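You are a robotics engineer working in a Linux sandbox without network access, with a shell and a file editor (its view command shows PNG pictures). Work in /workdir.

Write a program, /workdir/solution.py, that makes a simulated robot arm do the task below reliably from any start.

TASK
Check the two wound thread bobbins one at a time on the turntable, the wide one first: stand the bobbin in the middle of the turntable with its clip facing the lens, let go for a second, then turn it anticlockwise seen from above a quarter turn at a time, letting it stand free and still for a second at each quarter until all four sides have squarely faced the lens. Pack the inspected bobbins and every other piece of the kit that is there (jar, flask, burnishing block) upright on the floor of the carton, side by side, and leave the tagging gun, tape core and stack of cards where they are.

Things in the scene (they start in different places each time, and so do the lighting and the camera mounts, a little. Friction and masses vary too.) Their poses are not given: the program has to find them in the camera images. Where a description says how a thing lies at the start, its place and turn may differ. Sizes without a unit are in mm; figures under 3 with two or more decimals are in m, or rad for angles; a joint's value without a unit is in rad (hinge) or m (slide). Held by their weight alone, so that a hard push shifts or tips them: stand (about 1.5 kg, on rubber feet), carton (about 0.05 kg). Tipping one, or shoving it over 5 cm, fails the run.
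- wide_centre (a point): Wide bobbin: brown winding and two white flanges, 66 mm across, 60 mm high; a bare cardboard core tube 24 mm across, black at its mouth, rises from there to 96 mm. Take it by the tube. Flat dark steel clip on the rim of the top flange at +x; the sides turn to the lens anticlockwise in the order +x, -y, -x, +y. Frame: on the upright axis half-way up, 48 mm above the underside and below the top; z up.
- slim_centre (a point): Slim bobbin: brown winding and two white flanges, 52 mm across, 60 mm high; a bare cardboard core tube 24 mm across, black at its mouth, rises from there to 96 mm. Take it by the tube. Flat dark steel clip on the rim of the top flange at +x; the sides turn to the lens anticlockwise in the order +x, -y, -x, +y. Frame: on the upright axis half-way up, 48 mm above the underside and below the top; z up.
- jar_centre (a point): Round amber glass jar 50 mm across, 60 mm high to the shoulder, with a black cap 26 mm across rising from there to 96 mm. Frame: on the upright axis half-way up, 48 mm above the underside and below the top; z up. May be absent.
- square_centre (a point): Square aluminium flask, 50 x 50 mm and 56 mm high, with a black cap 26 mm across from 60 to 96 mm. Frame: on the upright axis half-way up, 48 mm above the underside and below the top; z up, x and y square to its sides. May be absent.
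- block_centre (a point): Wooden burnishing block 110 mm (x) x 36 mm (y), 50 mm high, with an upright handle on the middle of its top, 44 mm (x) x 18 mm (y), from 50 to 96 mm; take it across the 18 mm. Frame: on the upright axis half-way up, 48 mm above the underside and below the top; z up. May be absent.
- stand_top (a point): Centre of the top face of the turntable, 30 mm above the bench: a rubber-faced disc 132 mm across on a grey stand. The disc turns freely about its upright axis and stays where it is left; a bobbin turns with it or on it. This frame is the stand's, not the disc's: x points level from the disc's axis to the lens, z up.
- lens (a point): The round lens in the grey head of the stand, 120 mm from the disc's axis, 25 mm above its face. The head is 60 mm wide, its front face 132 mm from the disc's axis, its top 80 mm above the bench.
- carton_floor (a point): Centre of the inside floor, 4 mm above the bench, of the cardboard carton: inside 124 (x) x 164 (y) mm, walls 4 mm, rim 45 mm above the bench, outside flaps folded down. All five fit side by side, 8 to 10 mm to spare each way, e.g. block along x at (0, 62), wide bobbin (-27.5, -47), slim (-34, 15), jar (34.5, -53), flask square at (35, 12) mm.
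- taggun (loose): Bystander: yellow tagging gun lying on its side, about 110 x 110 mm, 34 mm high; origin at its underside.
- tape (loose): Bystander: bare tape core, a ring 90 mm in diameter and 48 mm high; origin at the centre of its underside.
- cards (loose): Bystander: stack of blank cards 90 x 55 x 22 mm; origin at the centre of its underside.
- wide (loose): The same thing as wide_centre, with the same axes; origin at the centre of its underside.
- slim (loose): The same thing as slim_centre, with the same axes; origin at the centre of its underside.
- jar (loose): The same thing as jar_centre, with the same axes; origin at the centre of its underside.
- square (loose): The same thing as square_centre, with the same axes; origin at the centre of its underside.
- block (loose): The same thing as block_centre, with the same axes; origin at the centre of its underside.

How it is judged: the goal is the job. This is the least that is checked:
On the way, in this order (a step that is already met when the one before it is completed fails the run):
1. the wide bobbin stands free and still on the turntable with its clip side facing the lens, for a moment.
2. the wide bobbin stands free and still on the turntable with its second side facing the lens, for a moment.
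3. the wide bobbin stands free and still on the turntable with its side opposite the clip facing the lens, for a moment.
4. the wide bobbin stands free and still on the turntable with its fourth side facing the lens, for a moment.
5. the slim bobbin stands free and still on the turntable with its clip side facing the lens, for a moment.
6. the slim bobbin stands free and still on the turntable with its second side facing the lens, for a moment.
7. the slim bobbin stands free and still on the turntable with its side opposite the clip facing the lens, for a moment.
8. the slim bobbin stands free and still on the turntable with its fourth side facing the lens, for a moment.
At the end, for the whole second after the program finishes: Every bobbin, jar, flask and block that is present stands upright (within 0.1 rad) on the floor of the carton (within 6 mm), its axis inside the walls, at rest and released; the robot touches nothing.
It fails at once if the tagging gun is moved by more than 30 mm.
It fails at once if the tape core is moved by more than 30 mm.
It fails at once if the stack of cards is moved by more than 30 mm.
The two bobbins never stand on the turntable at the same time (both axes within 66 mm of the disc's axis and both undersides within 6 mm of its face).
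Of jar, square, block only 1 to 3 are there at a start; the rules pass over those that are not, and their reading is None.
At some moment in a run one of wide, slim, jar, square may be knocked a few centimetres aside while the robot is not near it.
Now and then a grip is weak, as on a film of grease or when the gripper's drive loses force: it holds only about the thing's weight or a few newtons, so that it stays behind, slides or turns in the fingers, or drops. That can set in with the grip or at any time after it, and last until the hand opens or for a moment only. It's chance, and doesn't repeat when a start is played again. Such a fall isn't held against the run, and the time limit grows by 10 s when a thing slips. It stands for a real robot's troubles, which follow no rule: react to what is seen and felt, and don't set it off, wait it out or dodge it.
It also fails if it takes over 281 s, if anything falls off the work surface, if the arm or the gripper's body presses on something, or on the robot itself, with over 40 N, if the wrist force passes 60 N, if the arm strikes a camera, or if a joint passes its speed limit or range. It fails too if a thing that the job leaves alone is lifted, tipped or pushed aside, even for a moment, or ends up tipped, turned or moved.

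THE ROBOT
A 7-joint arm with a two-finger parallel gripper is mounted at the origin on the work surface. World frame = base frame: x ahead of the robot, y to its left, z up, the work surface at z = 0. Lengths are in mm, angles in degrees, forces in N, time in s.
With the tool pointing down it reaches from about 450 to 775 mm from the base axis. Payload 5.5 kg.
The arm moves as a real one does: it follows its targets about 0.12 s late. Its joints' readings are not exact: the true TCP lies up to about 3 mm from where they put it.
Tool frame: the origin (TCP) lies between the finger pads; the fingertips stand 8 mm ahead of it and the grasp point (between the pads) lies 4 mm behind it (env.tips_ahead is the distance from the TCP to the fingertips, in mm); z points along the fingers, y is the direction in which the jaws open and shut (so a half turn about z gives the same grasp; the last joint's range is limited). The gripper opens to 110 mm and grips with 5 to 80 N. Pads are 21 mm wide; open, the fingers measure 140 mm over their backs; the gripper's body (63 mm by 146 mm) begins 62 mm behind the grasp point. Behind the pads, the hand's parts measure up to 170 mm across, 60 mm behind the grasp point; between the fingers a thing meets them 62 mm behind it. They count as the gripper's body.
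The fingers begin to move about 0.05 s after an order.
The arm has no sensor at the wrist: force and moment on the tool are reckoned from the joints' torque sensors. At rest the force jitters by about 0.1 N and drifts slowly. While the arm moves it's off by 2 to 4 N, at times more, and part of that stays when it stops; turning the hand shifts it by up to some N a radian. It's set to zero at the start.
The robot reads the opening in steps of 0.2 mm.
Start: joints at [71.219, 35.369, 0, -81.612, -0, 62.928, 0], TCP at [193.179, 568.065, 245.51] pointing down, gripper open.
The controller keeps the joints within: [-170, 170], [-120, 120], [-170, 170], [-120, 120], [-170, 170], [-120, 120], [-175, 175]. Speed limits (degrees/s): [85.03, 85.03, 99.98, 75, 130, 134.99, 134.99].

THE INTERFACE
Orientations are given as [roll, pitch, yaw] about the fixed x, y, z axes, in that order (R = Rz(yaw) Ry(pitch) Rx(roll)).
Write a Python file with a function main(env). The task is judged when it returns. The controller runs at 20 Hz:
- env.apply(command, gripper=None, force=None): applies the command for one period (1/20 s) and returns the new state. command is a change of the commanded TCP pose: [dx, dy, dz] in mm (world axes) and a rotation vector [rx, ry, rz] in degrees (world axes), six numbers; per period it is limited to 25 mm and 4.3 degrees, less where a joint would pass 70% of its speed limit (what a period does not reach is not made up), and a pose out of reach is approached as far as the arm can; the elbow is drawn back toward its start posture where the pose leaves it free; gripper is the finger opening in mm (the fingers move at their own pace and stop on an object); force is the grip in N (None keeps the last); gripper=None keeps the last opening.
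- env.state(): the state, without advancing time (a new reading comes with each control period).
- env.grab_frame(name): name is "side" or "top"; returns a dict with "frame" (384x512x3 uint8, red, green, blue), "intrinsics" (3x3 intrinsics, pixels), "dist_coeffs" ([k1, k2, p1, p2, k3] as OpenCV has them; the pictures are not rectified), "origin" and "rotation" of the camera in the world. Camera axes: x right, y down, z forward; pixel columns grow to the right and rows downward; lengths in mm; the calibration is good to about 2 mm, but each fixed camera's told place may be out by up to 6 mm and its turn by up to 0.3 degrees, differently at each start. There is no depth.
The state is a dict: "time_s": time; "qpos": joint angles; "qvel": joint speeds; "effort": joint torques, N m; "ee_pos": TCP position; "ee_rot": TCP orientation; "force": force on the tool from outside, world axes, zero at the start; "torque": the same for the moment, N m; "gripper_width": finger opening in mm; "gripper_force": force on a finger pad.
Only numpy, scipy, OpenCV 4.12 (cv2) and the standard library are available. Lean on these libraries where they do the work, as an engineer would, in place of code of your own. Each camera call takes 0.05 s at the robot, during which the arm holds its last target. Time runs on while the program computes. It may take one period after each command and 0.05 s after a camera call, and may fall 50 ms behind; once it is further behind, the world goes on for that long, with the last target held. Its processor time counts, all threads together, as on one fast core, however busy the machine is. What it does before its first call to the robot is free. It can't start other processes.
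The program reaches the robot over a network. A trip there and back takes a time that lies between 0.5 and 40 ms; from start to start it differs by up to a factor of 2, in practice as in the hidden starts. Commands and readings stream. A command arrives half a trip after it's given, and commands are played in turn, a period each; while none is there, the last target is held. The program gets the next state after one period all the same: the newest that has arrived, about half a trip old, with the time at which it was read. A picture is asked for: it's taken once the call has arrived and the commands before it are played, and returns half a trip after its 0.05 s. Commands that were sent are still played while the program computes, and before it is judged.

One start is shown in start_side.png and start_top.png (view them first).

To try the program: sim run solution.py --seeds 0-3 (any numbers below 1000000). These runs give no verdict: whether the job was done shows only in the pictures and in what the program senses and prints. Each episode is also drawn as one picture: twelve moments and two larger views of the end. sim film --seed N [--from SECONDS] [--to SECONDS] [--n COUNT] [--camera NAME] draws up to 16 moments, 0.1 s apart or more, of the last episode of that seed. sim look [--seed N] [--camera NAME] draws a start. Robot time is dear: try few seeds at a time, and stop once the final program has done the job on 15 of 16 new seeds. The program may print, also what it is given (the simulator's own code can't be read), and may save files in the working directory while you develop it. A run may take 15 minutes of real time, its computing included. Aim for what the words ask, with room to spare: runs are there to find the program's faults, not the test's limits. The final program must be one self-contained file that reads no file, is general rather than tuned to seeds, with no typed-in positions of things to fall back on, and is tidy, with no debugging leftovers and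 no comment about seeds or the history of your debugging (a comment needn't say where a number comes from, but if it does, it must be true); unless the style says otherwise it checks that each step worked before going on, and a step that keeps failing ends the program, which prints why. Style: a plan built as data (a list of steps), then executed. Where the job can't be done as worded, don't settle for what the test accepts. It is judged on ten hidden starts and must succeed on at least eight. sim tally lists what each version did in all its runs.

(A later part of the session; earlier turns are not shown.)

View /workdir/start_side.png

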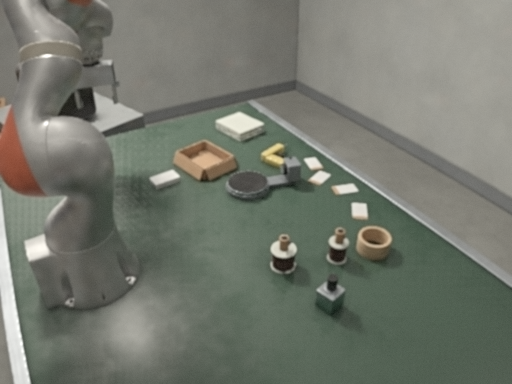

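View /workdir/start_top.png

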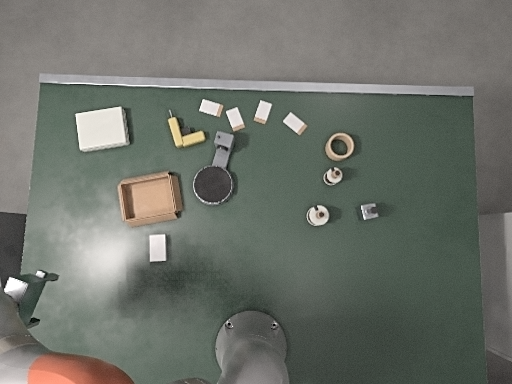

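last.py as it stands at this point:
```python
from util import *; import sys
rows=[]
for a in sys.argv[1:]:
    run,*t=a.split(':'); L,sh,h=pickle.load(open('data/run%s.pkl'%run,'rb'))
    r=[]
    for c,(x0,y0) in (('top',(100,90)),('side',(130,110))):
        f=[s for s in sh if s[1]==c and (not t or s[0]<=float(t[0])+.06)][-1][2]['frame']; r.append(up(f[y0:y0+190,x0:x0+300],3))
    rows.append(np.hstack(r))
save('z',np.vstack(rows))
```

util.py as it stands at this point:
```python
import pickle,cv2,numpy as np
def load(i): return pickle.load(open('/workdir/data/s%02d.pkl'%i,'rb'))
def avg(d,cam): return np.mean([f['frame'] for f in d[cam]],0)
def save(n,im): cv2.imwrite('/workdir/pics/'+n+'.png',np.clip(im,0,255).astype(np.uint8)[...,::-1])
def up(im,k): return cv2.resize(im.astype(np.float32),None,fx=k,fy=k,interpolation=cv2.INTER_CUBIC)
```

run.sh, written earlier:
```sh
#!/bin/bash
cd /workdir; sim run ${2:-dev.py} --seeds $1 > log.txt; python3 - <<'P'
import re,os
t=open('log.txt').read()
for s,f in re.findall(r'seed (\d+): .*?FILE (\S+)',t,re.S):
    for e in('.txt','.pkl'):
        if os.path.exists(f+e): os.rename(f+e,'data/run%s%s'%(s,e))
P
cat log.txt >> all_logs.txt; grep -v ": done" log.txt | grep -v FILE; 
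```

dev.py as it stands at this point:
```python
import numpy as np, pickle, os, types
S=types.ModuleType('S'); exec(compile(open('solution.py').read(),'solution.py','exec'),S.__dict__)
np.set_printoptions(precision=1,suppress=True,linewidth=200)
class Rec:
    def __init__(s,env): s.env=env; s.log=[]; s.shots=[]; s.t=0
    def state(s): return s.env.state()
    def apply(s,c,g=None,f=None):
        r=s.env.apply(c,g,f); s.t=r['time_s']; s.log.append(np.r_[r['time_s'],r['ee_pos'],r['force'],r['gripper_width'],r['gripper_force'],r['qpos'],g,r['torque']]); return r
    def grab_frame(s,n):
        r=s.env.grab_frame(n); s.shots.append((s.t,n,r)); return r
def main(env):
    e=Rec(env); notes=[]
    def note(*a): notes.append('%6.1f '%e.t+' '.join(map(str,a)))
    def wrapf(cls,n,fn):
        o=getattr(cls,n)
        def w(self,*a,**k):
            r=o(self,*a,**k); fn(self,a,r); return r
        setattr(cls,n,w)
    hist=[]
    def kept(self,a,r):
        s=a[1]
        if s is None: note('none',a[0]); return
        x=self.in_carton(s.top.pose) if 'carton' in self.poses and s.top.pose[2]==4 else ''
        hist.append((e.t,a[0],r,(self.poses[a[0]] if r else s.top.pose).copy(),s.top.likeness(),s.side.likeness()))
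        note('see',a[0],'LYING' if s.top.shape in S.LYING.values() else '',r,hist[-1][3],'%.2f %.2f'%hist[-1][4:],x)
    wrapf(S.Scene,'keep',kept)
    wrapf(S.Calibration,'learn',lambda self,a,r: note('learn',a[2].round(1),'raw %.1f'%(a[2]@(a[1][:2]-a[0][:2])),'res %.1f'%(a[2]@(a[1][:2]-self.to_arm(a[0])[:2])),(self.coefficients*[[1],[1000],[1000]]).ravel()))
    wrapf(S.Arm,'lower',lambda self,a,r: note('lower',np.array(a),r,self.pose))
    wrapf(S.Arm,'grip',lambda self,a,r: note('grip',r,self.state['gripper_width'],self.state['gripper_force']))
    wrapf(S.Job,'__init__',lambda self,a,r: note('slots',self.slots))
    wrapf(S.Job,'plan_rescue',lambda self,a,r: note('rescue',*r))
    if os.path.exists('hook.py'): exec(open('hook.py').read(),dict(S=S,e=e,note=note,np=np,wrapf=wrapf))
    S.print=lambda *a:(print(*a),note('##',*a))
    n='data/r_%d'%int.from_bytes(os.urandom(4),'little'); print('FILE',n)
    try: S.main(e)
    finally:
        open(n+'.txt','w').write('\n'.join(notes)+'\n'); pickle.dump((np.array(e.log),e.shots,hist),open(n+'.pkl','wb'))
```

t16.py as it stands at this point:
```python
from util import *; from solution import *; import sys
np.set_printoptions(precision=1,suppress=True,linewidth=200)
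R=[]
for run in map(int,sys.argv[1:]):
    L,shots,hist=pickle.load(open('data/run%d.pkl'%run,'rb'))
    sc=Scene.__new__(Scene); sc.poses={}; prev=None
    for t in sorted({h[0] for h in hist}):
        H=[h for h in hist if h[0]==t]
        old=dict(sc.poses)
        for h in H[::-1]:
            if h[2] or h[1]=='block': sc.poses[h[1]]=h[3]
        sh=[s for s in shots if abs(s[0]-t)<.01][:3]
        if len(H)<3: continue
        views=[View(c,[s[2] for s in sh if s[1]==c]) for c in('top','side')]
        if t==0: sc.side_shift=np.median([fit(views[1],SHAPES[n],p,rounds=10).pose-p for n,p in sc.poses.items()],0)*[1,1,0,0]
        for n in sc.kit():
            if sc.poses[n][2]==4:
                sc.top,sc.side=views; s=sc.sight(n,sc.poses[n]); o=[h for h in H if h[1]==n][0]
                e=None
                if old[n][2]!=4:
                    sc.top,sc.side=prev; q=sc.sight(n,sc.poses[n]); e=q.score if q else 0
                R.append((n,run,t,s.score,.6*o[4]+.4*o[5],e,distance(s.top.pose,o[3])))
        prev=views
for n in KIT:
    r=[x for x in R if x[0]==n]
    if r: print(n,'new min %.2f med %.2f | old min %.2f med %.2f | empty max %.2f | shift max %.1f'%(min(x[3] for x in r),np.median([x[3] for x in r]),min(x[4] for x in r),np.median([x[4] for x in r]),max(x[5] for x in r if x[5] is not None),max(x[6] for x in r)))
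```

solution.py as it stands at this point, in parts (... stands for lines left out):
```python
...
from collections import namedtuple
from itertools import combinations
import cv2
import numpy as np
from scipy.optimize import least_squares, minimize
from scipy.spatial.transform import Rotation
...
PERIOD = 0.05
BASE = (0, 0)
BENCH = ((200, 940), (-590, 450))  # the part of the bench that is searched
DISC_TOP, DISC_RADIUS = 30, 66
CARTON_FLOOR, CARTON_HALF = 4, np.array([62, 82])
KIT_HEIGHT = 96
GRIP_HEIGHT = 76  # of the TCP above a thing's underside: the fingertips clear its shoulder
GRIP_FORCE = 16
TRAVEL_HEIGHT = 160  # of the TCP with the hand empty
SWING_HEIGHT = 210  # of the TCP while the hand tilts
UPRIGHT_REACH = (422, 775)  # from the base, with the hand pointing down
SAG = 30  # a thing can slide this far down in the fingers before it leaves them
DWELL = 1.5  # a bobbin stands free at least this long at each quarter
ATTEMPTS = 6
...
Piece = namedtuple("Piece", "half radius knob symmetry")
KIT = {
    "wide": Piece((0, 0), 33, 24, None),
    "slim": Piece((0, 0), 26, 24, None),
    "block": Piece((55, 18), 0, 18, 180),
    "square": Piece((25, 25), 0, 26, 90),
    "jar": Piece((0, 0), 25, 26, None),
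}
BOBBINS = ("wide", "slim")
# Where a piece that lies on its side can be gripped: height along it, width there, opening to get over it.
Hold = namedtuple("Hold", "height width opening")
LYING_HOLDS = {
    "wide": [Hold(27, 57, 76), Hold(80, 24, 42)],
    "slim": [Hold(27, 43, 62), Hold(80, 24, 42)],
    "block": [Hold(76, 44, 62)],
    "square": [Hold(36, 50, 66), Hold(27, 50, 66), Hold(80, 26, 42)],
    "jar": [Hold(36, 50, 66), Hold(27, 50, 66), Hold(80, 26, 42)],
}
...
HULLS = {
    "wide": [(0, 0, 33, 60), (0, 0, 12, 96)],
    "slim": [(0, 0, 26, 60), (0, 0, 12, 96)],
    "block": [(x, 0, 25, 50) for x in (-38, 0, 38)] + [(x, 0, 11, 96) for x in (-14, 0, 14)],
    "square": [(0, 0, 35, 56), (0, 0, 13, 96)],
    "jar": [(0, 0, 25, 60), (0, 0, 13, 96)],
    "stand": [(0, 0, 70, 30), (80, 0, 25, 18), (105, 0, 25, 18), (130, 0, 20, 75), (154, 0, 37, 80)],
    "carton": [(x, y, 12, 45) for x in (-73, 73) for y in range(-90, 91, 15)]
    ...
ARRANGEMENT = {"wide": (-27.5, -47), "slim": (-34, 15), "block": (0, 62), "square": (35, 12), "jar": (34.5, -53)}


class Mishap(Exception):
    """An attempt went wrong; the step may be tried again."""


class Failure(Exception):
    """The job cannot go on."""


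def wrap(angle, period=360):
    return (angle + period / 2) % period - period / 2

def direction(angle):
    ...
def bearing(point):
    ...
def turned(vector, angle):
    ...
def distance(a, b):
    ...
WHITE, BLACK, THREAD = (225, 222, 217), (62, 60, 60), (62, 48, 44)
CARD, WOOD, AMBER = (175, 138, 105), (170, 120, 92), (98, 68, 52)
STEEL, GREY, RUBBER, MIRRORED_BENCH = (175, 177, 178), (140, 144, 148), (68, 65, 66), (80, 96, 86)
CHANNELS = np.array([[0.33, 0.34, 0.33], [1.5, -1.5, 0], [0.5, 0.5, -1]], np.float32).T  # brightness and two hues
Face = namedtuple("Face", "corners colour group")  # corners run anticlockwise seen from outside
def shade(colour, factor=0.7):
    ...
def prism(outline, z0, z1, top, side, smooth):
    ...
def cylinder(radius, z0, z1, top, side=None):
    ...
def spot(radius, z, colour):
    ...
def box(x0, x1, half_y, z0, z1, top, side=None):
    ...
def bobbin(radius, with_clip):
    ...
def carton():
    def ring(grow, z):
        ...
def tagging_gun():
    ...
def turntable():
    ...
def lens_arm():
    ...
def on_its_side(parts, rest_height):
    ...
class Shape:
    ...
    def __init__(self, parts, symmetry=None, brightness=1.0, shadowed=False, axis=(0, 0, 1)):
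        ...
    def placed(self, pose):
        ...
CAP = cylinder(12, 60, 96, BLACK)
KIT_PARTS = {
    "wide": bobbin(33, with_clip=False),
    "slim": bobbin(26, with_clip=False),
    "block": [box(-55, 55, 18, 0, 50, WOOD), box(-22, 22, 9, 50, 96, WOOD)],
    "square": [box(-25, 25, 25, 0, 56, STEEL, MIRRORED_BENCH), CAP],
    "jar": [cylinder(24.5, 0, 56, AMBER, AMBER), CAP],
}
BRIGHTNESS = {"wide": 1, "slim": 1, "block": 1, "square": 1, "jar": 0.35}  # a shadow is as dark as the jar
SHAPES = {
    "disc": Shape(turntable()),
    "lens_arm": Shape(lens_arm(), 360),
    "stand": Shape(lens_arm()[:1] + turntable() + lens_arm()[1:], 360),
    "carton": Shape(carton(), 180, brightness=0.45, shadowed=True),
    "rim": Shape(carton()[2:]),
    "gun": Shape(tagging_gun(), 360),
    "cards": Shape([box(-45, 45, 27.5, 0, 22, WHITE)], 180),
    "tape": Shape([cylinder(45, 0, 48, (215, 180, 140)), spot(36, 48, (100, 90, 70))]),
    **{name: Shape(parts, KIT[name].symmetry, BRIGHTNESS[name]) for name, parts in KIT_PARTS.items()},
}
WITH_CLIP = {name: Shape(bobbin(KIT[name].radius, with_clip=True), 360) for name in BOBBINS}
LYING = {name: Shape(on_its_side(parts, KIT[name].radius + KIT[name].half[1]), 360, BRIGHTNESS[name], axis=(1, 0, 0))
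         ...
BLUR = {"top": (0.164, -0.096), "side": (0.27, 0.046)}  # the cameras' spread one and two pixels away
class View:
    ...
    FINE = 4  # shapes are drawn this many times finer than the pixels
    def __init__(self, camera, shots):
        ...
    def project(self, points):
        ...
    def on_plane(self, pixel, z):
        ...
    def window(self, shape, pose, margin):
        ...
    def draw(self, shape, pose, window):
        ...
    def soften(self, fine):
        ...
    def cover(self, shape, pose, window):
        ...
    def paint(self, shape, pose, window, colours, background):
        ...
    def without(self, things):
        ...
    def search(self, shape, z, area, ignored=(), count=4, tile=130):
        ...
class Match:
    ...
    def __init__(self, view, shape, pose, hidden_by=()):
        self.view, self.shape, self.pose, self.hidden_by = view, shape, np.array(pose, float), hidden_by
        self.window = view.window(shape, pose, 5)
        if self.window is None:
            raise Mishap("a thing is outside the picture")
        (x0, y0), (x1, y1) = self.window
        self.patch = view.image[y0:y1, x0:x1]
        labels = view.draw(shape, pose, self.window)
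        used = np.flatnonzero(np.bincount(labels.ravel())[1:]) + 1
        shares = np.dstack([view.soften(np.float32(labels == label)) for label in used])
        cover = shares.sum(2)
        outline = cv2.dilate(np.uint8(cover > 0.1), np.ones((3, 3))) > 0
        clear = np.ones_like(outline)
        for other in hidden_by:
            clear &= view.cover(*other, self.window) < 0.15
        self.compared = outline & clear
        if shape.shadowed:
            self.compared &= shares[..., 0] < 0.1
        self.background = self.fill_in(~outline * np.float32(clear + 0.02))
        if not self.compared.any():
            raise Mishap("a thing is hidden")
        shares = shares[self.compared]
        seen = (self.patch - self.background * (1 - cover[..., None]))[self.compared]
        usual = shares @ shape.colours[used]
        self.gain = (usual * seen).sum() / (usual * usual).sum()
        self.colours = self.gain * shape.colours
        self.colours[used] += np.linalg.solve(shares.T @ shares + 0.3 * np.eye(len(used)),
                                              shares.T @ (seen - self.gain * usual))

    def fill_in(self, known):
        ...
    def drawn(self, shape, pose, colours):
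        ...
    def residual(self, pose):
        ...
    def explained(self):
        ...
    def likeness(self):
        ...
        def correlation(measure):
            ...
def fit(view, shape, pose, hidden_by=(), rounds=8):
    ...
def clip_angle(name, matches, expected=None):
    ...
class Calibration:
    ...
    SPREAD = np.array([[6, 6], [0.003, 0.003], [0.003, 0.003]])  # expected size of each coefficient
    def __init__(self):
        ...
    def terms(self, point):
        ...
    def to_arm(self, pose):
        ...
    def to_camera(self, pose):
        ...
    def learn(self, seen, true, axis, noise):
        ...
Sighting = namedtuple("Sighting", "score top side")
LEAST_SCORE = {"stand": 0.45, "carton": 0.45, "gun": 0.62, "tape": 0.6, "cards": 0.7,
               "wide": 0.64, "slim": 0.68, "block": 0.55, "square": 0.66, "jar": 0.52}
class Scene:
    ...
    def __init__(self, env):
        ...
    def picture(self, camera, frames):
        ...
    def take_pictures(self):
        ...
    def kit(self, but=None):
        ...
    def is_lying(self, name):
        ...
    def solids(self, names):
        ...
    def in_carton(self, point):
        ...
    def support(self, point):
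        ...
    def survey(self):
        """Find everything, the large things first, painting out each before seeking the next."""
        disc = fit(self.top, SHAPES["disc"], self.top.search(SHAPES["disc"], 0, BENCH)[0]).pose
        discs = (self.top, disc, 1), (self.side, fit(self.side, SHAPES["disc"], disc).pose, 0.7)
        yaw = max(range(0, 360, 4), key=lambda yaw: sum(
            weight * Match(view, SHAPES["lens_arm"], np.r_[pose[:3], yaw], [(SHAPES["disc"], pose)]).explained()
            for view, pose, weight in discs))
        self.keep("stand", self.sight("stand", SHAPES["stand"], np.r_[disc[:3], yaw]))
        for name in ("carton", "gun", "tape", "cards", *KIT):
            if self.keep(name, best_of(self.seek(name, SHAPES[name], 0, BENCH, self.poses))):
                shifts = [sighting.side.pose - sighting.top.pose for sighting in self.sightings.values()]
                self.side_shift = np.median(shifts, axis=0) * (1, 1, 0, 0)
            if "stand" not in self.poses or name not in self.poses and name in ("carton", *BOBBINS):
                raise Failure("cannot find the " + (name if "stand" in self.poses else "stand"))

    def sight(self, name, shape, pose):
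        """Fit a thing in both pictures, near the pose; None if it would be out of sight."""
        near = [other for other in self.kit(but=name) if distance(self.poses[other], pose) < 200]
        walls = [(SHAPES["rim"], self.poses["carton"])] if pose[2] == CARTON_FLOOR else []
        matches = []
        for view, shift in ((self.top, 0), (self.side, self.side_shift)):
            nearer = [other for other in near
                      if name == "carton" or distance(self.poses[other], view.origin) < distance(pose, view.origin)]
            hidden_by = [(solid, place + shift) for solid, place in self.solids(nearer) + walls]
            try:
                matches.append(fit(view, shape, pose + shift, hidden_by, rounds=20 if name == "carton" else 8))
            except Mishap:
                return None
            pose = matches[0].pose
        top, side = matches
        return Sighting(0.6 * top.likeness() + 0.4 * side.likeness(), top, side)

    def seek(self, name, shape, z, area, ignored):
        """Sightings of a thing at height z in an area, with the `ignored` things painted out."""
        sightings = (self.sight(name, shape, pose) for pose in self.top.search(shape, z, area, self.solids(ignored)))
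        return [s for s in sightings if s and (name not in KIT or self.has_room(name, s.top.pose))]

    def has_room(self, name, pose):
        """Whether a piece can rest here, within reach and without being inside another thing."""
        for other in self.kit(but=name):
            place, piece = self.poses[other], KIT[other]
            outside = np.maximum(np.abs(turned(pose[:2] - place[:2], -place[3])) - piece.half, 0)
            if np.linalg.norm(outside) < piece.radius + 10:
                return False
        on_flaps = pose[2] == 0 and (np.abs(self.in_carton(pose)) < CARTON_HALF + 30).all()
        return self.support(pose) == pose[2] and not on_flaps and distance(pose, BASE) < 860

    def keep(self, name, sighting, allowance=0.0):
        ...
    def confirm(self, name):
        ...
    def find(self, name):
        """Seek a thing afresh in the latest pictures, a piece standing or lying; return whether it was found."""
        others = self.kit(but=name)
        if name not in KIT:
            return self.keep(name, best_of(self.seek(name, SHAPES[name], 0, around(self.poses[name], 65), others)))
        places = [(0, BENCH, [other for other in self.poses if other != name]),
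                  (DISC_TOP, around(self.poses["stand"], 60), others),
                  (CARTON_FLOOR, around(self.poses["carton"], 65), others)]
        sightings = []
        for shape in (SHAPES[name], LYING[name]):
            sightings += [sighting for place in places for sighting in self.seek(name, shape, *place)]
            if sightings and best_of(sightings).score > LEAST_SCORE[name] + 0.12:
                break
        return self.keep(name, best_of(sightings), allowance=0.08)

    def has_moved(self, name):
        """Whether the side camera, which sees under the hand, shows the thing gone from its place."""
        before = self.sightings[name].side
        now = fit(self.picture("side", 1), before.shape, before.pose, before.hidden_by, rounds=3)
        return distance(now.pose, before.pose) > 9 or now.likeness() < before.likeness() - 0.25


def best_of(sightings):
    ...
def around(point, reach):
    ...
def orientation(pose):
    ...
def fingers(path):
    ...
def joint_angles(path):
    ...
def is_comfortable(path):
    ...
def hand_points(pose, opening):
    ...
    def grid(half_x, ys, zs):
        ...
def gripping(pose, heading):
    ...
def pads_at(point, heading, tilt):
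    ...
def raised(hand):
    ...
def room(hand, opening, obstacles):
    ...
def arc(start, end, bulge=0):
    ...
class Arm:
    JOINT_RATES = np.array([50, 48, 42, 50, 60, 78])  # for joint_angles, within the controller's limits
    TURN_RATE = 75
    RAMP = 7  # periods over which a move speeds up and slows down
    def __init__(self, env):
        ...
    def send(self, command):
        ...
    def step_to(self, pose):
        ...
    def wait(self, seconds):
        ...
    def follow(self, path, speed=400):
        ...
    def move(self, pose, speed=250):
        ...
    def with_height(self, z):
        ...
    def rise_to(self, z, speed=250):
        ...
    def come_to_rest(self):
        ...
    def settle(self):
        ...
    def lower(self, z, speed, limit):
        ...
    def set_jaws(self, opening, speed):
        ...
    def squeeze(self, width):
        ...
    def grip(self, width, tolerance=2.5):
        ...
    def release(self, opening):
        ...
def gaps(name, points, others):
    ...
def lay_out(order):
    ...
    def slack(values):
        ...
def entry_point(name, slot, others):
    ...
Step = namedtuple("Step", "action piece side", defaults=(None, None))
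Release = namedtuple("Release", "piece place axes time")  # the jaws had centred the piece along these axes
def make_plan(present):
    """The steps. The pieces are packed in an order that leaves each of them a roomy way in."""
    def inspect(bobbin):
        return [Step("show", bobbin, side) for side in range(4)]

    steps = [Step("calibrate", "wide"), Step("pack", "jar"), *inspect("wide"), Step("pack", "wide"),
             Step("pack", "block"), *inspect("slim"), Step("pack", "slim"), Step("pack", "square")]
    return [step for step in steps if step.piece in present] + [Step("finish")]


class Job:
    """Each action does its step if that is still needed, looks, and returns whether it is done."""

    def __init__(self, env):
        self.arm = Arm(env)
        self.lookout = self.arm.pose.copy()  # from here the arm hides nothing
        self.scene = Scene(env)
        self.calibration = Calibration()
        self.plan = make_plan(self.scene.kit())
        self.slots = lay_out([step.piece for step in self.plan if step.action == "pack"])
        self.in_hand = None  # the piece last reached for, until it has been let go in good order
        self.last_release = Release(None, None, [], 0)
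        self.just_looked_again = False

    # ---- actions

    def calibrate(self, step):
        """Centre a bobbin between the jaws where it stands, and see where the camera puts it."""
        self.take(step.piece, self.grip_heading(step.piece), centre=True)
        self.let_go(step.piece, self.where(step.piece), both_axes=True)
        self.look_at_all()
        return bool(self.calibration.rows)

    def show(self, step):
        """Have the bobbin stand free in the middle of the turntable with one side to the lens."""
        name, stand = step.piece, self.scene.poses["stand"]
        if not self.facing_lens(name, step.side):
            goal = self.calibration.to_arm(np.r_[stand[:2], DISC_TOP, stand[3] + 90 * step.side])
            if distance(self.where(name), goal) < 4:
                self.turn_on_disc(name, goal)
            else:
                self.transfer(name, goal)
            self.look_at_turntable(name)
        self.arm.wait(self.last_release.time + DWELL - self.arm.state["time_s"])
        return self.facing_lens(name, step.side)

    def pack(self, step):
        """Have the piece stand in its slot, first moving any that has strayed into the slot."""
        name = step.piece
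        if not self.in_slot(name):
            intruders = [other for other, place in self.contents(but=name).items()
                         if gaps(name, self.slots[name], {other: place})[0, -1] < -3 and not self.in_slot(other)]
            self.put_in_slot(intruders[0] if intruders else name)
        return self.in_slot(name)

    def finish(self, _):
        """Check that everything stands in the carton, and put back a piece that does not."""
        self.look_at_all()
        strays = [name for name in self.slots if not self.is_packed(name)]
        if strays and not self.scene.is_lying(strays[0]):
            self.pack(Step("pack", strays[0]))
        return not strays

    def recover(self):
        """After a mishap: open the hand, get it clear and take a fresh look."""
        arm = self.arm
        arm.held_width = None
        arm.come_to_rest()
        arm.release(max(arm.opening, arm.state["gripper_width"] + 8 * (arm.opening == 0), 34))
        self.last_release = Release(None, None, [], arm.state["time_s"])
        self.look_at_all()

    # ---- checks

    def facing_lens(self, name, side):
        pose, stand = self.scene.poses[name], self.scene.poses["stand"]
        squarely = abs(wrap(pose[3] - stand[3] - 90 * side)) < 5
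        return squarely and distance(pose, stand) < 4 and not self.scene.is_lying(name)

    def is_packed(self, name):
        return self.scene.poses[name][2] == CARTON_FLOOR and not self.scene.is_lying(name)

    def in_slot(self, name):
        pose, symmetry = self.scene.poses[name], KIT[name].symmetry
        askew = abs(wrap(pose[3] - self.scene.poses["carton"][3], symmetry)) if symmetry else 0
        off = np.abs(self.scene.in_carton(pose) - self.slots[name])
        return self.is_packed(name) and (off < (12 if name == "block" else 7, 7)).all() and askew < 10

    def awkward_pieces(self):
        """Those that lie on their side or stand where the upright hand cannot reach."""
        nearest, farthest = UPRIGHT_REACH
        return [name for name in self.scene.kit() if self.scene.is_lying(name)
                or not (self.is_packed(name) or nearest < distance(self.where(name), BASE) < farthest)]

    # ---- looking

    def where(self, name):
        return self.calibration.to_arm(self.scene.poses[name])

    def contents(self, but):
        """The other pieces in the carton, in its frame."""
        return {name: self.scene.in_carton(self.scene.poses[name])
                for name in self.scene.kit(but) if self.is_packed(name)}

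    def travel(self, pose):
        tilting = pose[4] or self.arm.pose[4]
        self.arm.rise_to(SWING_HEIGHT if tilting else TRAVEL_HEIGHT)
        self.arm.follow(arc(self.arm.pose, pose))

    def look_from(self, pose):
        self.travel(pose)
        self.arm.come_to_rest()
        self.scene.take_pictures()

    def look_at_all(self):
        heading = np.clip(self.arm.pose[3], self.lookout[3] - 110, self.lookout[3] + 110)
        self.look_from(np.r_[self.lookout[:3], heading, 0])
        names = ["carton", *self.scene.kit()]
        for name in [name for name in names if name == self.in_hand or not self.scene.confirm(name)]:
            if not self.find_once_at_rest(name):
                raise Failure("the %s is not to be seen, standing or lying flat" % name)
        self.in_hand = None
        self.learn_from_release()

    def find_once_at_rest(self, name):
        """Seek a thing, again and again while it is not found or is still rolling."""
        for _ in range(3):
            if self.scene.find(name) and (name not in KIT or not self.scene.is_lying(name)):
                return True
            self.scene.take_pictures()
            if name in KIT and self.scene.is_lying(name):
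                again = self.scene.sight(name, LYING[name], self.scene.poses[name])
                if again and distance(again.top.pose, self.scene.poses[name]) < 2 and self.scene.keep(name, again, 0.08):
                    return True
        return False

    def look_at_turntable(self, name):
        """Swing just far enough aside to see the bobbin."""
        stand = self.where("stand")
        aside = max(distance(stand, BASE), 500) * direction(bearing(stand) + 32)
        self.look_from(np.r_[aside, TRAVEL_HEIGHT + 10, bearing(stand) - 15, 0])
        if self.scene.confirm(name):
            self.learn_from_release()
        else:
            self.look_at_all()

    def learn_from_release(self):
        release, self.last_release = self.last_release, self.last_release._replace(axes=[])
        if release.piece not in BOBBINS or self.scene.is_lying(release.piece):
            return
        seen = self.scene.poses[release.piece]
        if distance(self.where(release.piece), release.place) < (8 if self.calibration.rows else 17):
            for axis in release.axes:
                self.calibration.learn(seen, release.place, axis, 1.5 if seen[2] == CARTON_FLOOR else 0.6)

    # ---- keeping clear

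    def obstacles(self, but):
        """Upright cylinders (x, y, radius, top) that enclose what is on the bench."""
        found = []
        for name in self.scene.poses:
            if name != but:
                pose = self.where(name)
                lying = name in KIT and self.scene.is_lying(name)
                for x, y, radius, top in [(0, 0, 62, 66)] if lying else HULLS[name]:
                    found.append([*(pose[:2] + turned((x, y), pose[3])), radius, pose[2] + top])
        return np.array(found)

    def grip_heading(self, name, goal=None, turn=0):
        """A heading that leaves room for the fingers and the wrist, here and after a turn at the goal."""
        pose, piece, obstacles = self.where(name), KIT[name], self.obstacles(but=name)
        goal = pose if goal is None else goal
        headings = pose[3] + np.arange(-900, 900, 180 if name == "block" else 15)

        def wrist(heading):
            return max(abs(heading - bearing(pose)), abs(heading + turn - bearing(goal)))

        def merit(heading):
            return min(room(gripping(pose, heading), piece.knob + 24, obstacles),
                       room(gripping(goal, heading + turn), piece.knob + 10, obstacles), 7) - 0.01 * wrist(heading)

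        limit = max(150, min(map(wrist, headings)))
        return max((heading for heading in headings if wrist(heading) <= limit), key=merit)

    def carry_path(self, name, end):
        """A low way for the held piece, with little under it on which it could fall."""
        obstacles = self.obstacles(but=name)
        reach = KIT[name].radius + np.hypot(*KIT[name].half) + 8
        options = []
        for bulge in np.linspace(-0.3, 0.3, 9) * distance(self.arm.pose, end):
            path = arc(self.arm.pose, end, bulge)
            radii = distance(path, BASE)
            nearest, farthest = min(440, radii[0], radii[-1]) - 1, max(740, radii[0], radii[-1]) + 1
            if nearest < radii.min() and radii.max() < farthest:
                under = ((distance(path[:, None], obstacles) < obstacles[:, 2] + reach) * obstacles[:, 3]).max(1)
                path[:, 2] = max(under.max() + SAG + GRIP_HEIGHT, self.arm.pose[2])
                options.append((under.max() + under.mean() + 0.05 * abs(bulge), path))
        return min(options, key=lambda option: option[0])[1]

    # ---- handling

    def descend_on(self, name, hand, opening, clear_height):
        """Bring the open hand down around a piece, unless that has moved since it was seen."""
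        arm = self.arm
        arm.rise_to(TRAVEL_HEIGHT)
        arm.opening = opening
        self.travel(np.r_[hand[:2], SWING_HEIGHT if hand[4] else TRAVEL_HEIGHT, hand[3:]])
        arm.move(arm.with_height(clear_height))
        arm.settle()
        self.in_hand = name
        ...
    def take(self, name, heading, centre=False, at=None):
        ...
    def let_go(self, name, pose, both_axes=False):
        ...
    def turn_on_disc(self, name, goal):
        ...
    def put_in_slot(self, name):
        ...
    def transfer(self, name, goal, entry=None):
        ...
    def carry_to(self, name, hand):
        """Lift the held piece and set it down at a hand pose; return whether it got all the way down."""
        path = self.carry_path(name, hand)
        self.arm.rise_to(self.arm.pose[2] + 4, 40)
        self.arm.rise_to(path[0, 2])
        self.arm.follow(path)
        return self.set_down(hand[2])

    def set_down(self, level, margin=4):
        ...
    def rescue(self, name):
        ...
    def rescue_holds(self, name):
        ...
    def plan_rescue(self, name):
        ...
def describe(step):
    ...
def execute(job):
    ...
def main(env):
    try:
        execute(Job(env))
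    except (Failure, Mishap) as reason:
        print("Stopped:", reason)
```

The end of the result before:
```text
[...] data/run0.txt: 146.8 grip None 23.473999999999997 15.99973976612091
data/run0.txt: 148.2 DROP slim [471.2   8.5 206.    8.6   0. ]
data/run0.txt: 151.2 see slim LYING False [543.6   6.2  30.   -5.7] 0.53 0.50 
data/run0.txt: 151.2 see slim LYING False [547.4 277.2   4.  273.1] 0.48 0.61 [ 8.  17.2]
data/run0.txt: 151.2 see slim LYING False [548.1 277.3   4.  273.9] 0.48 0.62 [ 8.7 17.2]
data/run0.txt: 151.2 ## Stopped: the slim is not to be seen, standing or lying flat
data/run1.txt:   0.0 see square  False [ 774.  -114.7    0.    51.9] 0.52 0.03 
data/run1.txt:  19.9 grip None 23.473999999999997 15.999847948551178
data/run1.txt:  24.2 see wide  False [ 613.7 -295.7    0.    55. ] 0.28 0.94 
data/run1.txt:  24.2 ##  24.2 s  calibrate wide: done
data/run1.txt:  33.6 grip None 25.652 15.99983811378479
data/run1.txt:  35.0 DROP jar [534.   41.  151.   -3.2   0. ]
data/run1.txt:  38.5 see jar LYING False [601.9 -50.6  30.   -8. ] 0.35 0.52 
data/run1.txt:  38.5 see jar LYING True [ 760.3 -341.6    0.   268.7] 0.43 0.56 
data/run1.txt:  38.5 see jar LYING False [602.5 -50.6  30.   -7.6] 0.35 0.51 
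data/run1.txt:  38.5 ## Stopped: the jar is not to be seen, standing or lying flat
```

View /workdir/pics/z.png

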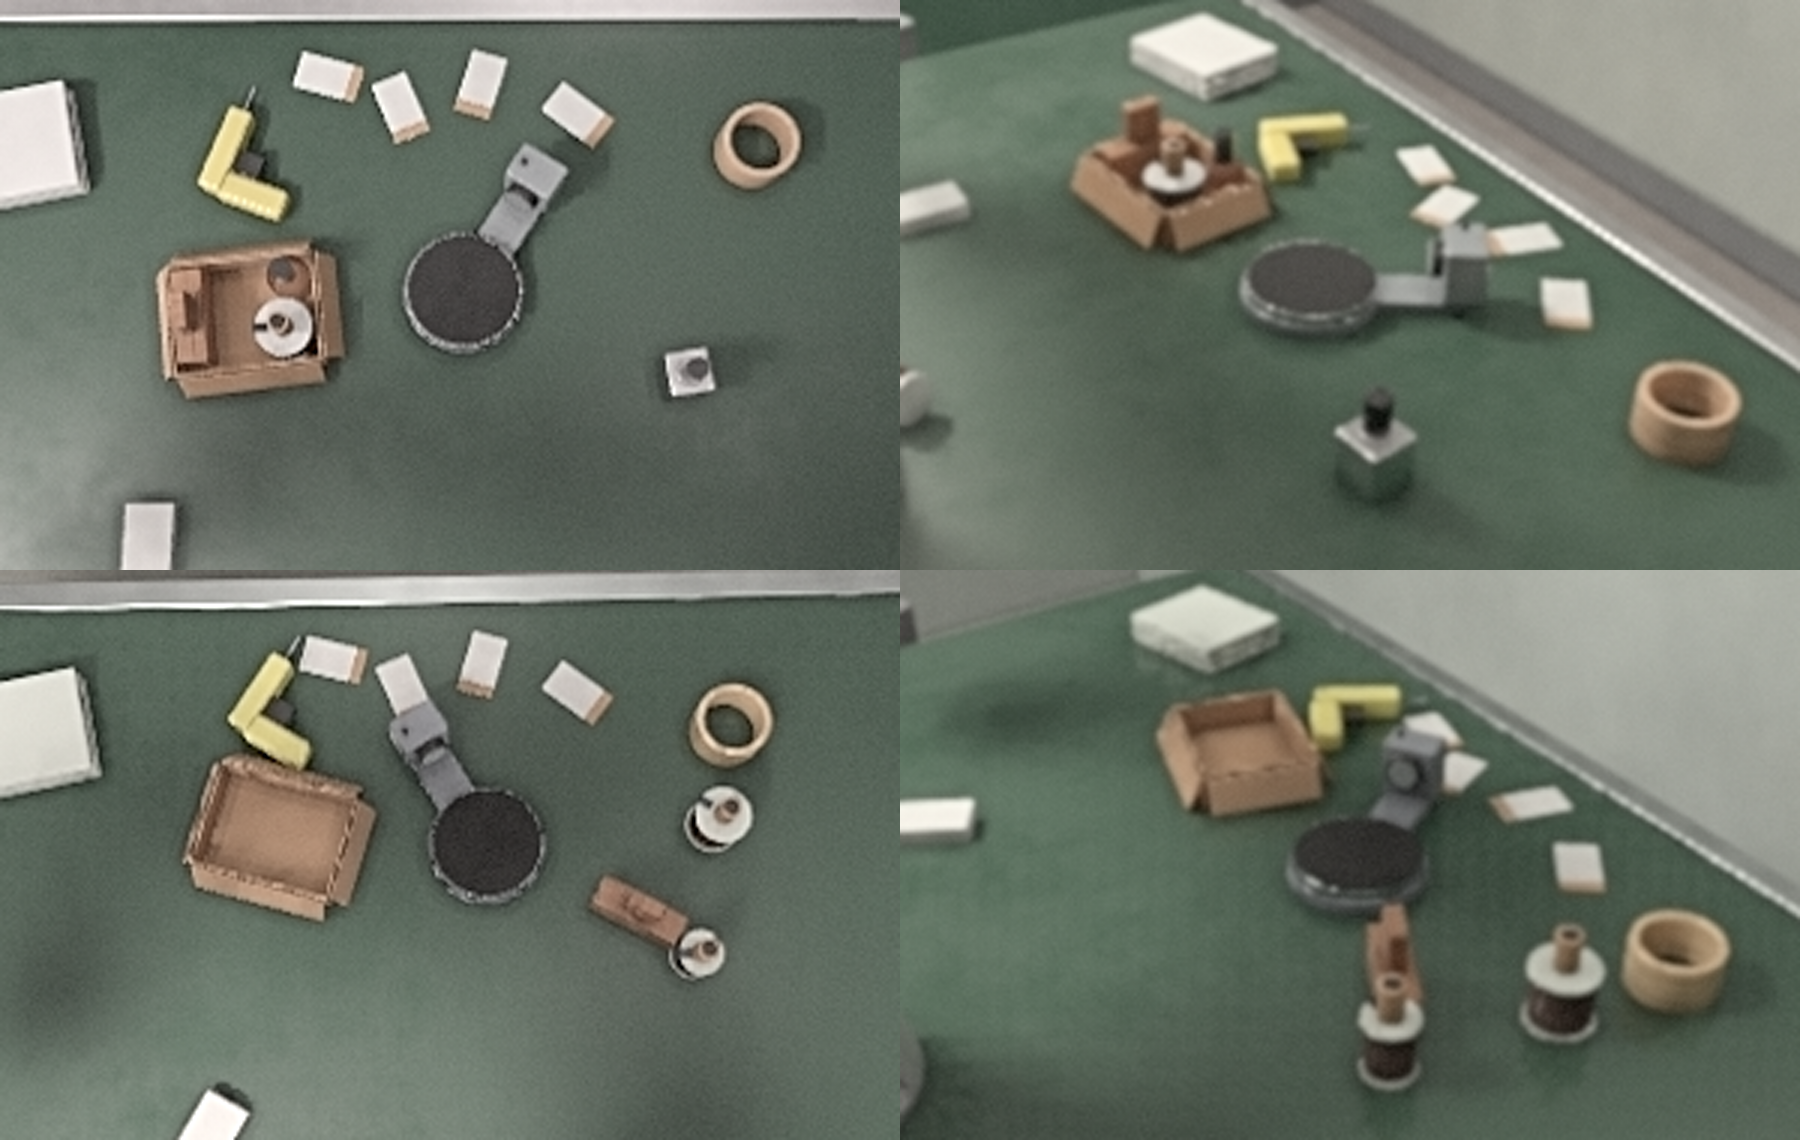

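```bash
cd /workdir; python3 - <<'E'
s=open('solution.py').read()
def rep(a,b):
    global s
    assert s.count(a)>=1,a
    s=s.replace(a,b)
def between(a,b,new):
    global s
    i=s.index(a); j=s.index(b,i); s=s[:i]+new+s[j:]
between("    def carry_path(","    # ---- handling",'''    def carry_path(self, name, end):
        """A low way for the held piece that crosses few edges, on which it would topple if it fell."""
        obstacles = self.obstacles(but=name)
        reach = KIT[name].radius + np.hypot(*KIT[name].half) + 10
        options = []
        for bulge in np.linspace(-0.3, 0.3, 13) * distance(self.arm.pose, end):
            path = arc(self.arm.pose, end, bulge)
            radii = distance(path, BASE)
            nearest, farthest = min(435, radii[0], radii[-1]) - 1, max(740, radii[0], radii[-1]) + 1
            if nearest < radii.min() and radii.max() < farthest:
                outside = distance(path[:, None], obstacles) - obstacles[:, 2]
                under = ((outside < reach) * obstacles[:, 3]).max(1)
                edges = ((-20 < outside) & (outside < reach - 10)) * (30 + obstacles[:, 3])
                along = np.r_[0, np.cumsum(distance(path[1:], path[:-1]))]
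                ramps = under - np.maximum(np.abs(along[:, None] - along) - 15, 0)
                floor = np.linspace(self.arm.pose[2], end[2], len(path)) - GRIP_HEIGHT
                path[:, 2] = np.max([ramps.max(1), floor], axis=0).clip(20) + SAG + GRIP_HEIGHT
                options.append(((edges.max(1).mean() + 3) * along[-1], path))
        return min(options, key=lambda option: option[0])[1]

''')
rep('''        self.arm.rise_to(path[0, 2])
        self.arm.follow(path)
''','''        self.arm.move(path[0])
        self.arm.follow(path, 320)
''')
rep("        return self.keep(name, best_of(sightings), allowance=0.08)",'''        best = best_of(sightings)
        return best is not None and self.keep(name, best, allowance=0.08 * (best.top.pose[2] == CARTON_FLOOR))''')
rep('''        on_flaps = pose[2]''','''        if any(distance(pose, self.poses[other]) < 55 for other in BYSTANDERS if other in self.poses):
            return False
        on_flaps = pose[2]''')
rep('''BOBBINS = ("wide", "slim")
''','''BOBBINS = ("wide", "slim")
BYSTANDERS = ("gun", "tape", "cards")
''')
rep('("carton", "gun", "tape", "cards", *KIT)','("carton", *BYSTANDERS, *KIT)')
open('solution.py','w').write(s)
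E
cat > hook.py <<'E'
# test only: tip each piece over on the bench, to exercise the rescue
def tip(self,step):
    n=step.piece
    if n in self.__dict__.setdefault('tipped',set()): return True
    self.tipped.add(n); p=self.where(n); ob=self.obstacles(n)
    h=max(S.bearing(p)+np.arange(-90,91,30),key=lambda h:(S.distance(p[:2]-70*S.direction(h),ob)-ob[:,2]).min()+min(0,S.room(np.r_[p[:2],70,h,42],50,ob))*5-1000*(not S.is_comfortable(np.array([np.r_[p[:2],70,h,42]]))))
    self.take(n,h); a=self.arm; a.rise_to(100); a.move(np.r_[p[:2]-55*S.direction(h),78,h,42],80); a.settle(); a.release(70); a.wait(.7); self.in_hand=n
    self.look_at_all(); return False
S.Job.tip=tip
mp=S.make_plan; S.make_plan=lambda p:[S.Step('calibrate','wide')]+[S.Step('tip',n) for n in ('square','slim','wide','jar') if n in p]
lo=S.lay_out; S.lay_out=lambda o:{}
E
./run.sh 2; grep -E "DROP|LYING|False \[.*\] [-0-9]|rescue|##|grip|none|lower" data/run2.txt
```

```text
seed 2: ran (54.93 s, 14.57 s of it while the program computed)
  peaks (forces smoothed over 0.04 s; joint_speed as a share of its limit): {'wrist_N': 8.78, 'joint_speed': 0.62}
  printed:
     34.2 s  tip square: it slipped out of the fingers
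     49.6 s  tip slim: the cameras do not show it done
    Stopped: the hand has no room to pick up the slim where it is
seed 2 drawn, picture: /workdir/pics/film_68_2.png
1 run
  14.4 lower [76. 60.  8.] False [ 675.7 -249.7   76.  -104.7    0. ]
  18.7 grip None 23.473999999999997 15.999971330165863
  23.0 ##  23.0 s  calibrate wide: done
  27.9 lower [76. 60.  8.] False [ 598.8 -131.3   76.    77.6    0. ]
  28.7 grip None 25.652 15.999875664710999
  34.2 ##  34.2 s  tip square: it slipped out of the fingers
  34.2 ##  34.2 s  tip square: done
  40.8 lower [76. 60.  8.] False [ 551.7 -409.5   76.    53.4    0. ]
  41.6 grip None 23.473999999999997 15.997287333011627
  49.6 see slim LYING True [439.7 478.6   4.  347.8] 0.73 0.84 [ 18.1 -72.5]
  49.6 see slim LYING True [438.  479.    4.  350.2] 0.76 0.84 [ 19.8 -72.5]
  49.6 ##  49.6 s  tip slim: the cameras do not show it done
  49.6 ## Stopped: the hand has no room to pick up the slim where it is
```

```bash
cd /workdir; sim film --seed 2 --from 41.5 --to 50 --n 12 --camera side; python3 last.py 2
```

View /workdir/pics/z.png

```text
picture: /workdir/pics/part_0_2.png
```

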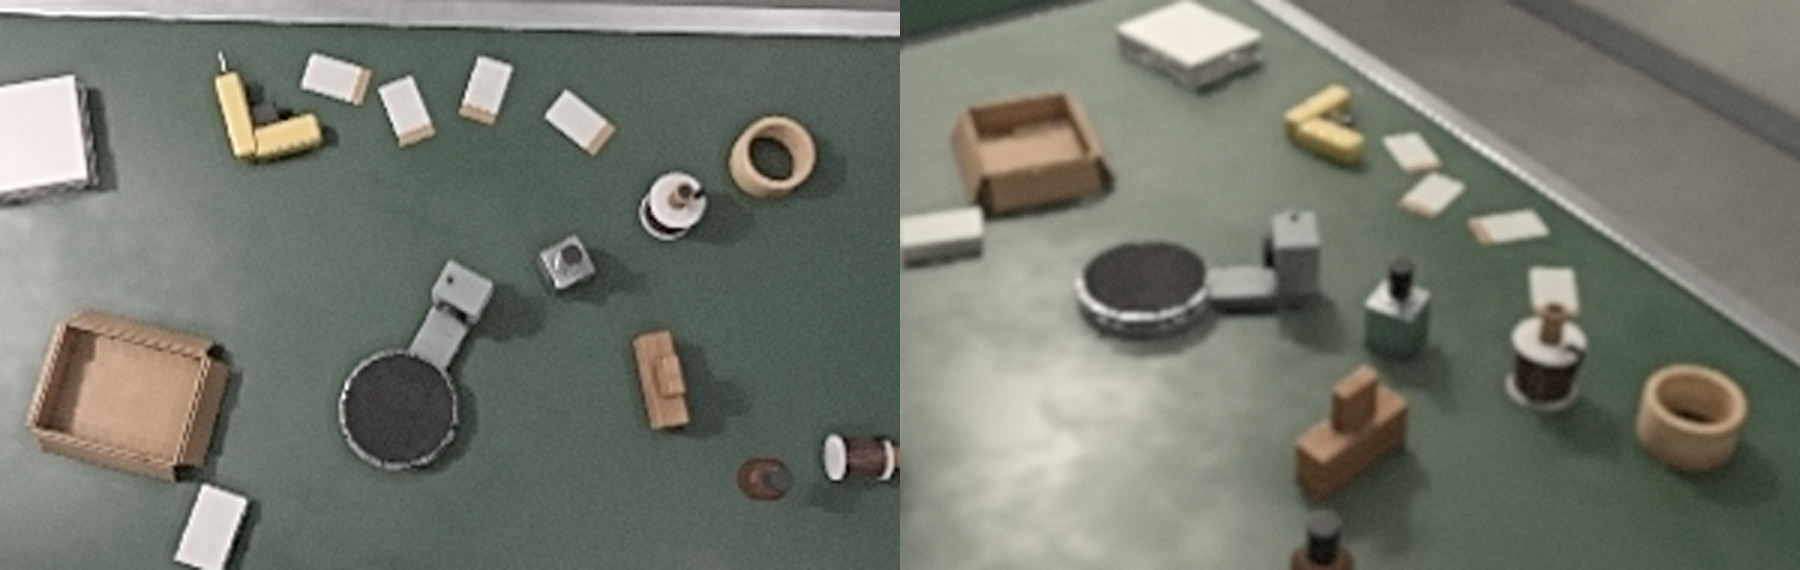

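```bash
cd /workdir; python3 - <<'E'
s=open('solution.py').read()
def rep(a,b):
    global s
    assert s.count(a)>=1,a
    s=s.replace(a,b)
rep('''        if shape.shadowed:
''','''        self.visible = self.compared.sum() / outline.sum()
        if shape.shadowed:
''')
rep('''        if self.window is None:
            raise Mishap("a thing is outside the picture")
''','''        if self.window is None:
            raise OutOfSight
''')
rep('''        if not self.compared.any():
            raise Mishap("a thing is hidden")
''','''        if not self.compared.any():
            raise OutOfSight
''')
rep('''class Failure(Exception):''','''class OutOfSight(Exception):
    """At the pose that is tried, nothing of a shape would be in the picture."""


class Failure(Exception):''')
rep('''        used = np.flatnonzero(np.bincount(labels.ravel())[1:]) + 1
''','''        used = np.flatnonzero(np.bincount(labels.ravel())[1:]) + 1
        if not used.size:
            raise OutOfSight
''')
a=s.index("    def sight(self"); b=s.index("    def seek(self")
s=s[:a]+'''    def sight(self, name, shape, pose):
        """Fit a thing in both pictures, near the pose; None if the top camera would see too little of it."""
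        near = [other for other in self.kit(but=name) if distance(self.poses[other], pose) < 200]
        walls = [(SHAPES["rim"], self.poses["carton"])] if pose[2] == CARTON_FLOOR else []

        def fit_in(view, start, shift):
            nearer = [other for other in near
                      if name == "carton" or distance(self.poses[other], view.origin) < distance(pose, view.origin)]
            hidden_by = [(solid, place + shift) for solid, place in self.solids(nearer) + walls]
            try:
                return fit(view, shape, start + shift, hidden_by, rounds=20 if name == "carton" else 8)
            except OutOfSight:
                return None

        top = fit_in(self.top, pose, 0)
        if top is None or name in KIT and top.visible < 0.4:
            return None
        side = fit_in(self.side, top.pose, self.side_shift)
        if side is None:
            return Sighting(top.likeness(), top, None)
        return Sighting(np.average([top.likeness(), side.likeness()], weights=[1.5, side.visible]), top, side)

'''+s[b:]
rep("for sighting in self.sightings.values()]","for sighting in self.sightings.values() if sighting.side]")
rep('''        now = fit(self.picture("side", 1), before.shape, before.pose, before.hidden_by, rounds=3)
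''','''        if before is None or before.visible < 0.3:
            return False
        now = fit(self.picture("side", 1), before.shape, before.pose, before.hidden_by, rounds=3)
''')
rep('''        on_flaps = pose[2] == 0 and (np.abs(self.in_carton(pose)) < CARTON_HALF + 30).all()
        return self.support(pose) == pose[2] and not on_flaps and distance(pose, BASE) < 860''','''        beyond_wall = (np.abs(self.in_carton(pose)) - CARTON_HALF).max()
        return self.support(pose) == pose[2] and not -12 < beyond_wall < 30 and distance(pose, BASE) < 860''')
rep("except (Failure, Mishap) as reason:","except (Failure, Mishap) as reason:")
open('solution.py','w').write(s)
d=open('dev.py').read().replace("s.side.likeness()","s.side.likeness() if s.side else -1"); open('dev.py','w').write(d)
E
cat > t17.py <<'E'
from util import *; from solution import *; import sys,time
np.set_printoptions(precision=1,suppress=True,linewidth=200)
L,shots,hist=pickle.load(open('data/run2.pkl','rb'))
class E:
    def __init__(s,q): s.q=q
    def grab_frame(s,c): return s.q.pop(0)[2]
sc=Scene(E(shots[:3])); sc.env=E(shots[-3:]); sc.take_pictures()
sk=Scene.seek
def seek(self,*a):
    r=sk(self,*a); print([(round(x.score,2),x.top.pose,round(x.top.visible,2)) for x in r]); return r
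Scene.seek=seek; t=time.time(); print(sc.find('slim'),sc.poses['slim'],time.time()-t)
E
export OMP_NUM_THREADS=1 OPENBLAS_NUM_THREADS=1; python3 t17.py
sed -i "s/sc.sight(n,sc.poses\[n\])/sc.sight(n,SHAPES[n],sc.poses[n])/g; s/sc=Scene.__new__(Scene);/sc=Scene.__new__(Scene); sc.solids=lambda ns:[(SHAPES[n],sc.poses[n]) for n in ns];/; s/e=q.score if q else 0/e=q.score if q and distance(q.top.pose,sc.poses[n])<10 else 0/; s/distance(s.top.pose,o\[3\])))/distance(s.top.pose,o[3]),s.top.visible))/; s/shift max %.1f'%(/shift max %.1f vis %.2f'%(/; s/max(x\[6\] for x in r)))/max(x[6] for x in r),min(x[7] for x in r)))/" t16.py; python3 t16.py {3..12}
```

```text
[(np.float64(0.19), array([ 784.6, -119.3,    0. ,    0. ]), np.float64(1.0)), (np.float64(0.19), array([827.2, -17.3,   0. ,   0. ]), np.float64(1.0)), (np.float64(0.23), array([799.7,  80.9,   0. ,   0. ]), np.float64(1.0)), (np.float64(0.12), array([826.2, 179.2,   0. ,   0. ]), np.float64(1.0))]
[(np.float64(0.27), array([411.1,  33.3,  30. ,   0. ]), np.float64(1.0))]
[]
[(np.float64(0.74), array([ 380.4, -484.8,    0. ,  271.1]), np.float64(1.0)), (np.float64(0.69), array([ 379.6, -448.7,    0. ,   90.4]), np.float64(1.0))]
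[(np.float64(0.24), array([426.3, 131.7,  30. ,  91.1]), np.float64(1.0)), (np.float64(0.49), array([371.9,  86.3,  30. , 175.8]), np.float64(1.0)), (np.float64(0.53), array([476.6,  61.6,  30. , 338.7]), np.float64(1.0)), (np.float64(0.5), array([408.5,  75.4,  30. ,  13.3]), np.float64(1.0))]
[(np.float64(0.5), array([414.7, 459.2,   4. , 267.1]), np.float64(0.8))]
True [ 380.4 -484.8    0.   271.1] 4.036985874176025
wide new min 0.76 med 0.81 | old min 0.67 med 0.78 | empty max 0.21 | shift max 0.6 vis 0.72
slim new min 0.70 med 0.75 | old min 0.65 med 0.72 | empty max 0.44 | shift max 0.5 vis 0.75
block new min 0.52 med 0.61 | old min 0.43 med 0.59 | empty max 0.26 | shift max 2.0 vis 0.57
square new min 0.68 med 0.74 | old min 0.64 med 0.72 | empty max 0.24 | shift max 0.6 vis 0.85
jar new min 0.68 med 0.74 | old min 0.61 med 0.72 | empty max 0.52 | shift max 1.4 vis 0.73
```

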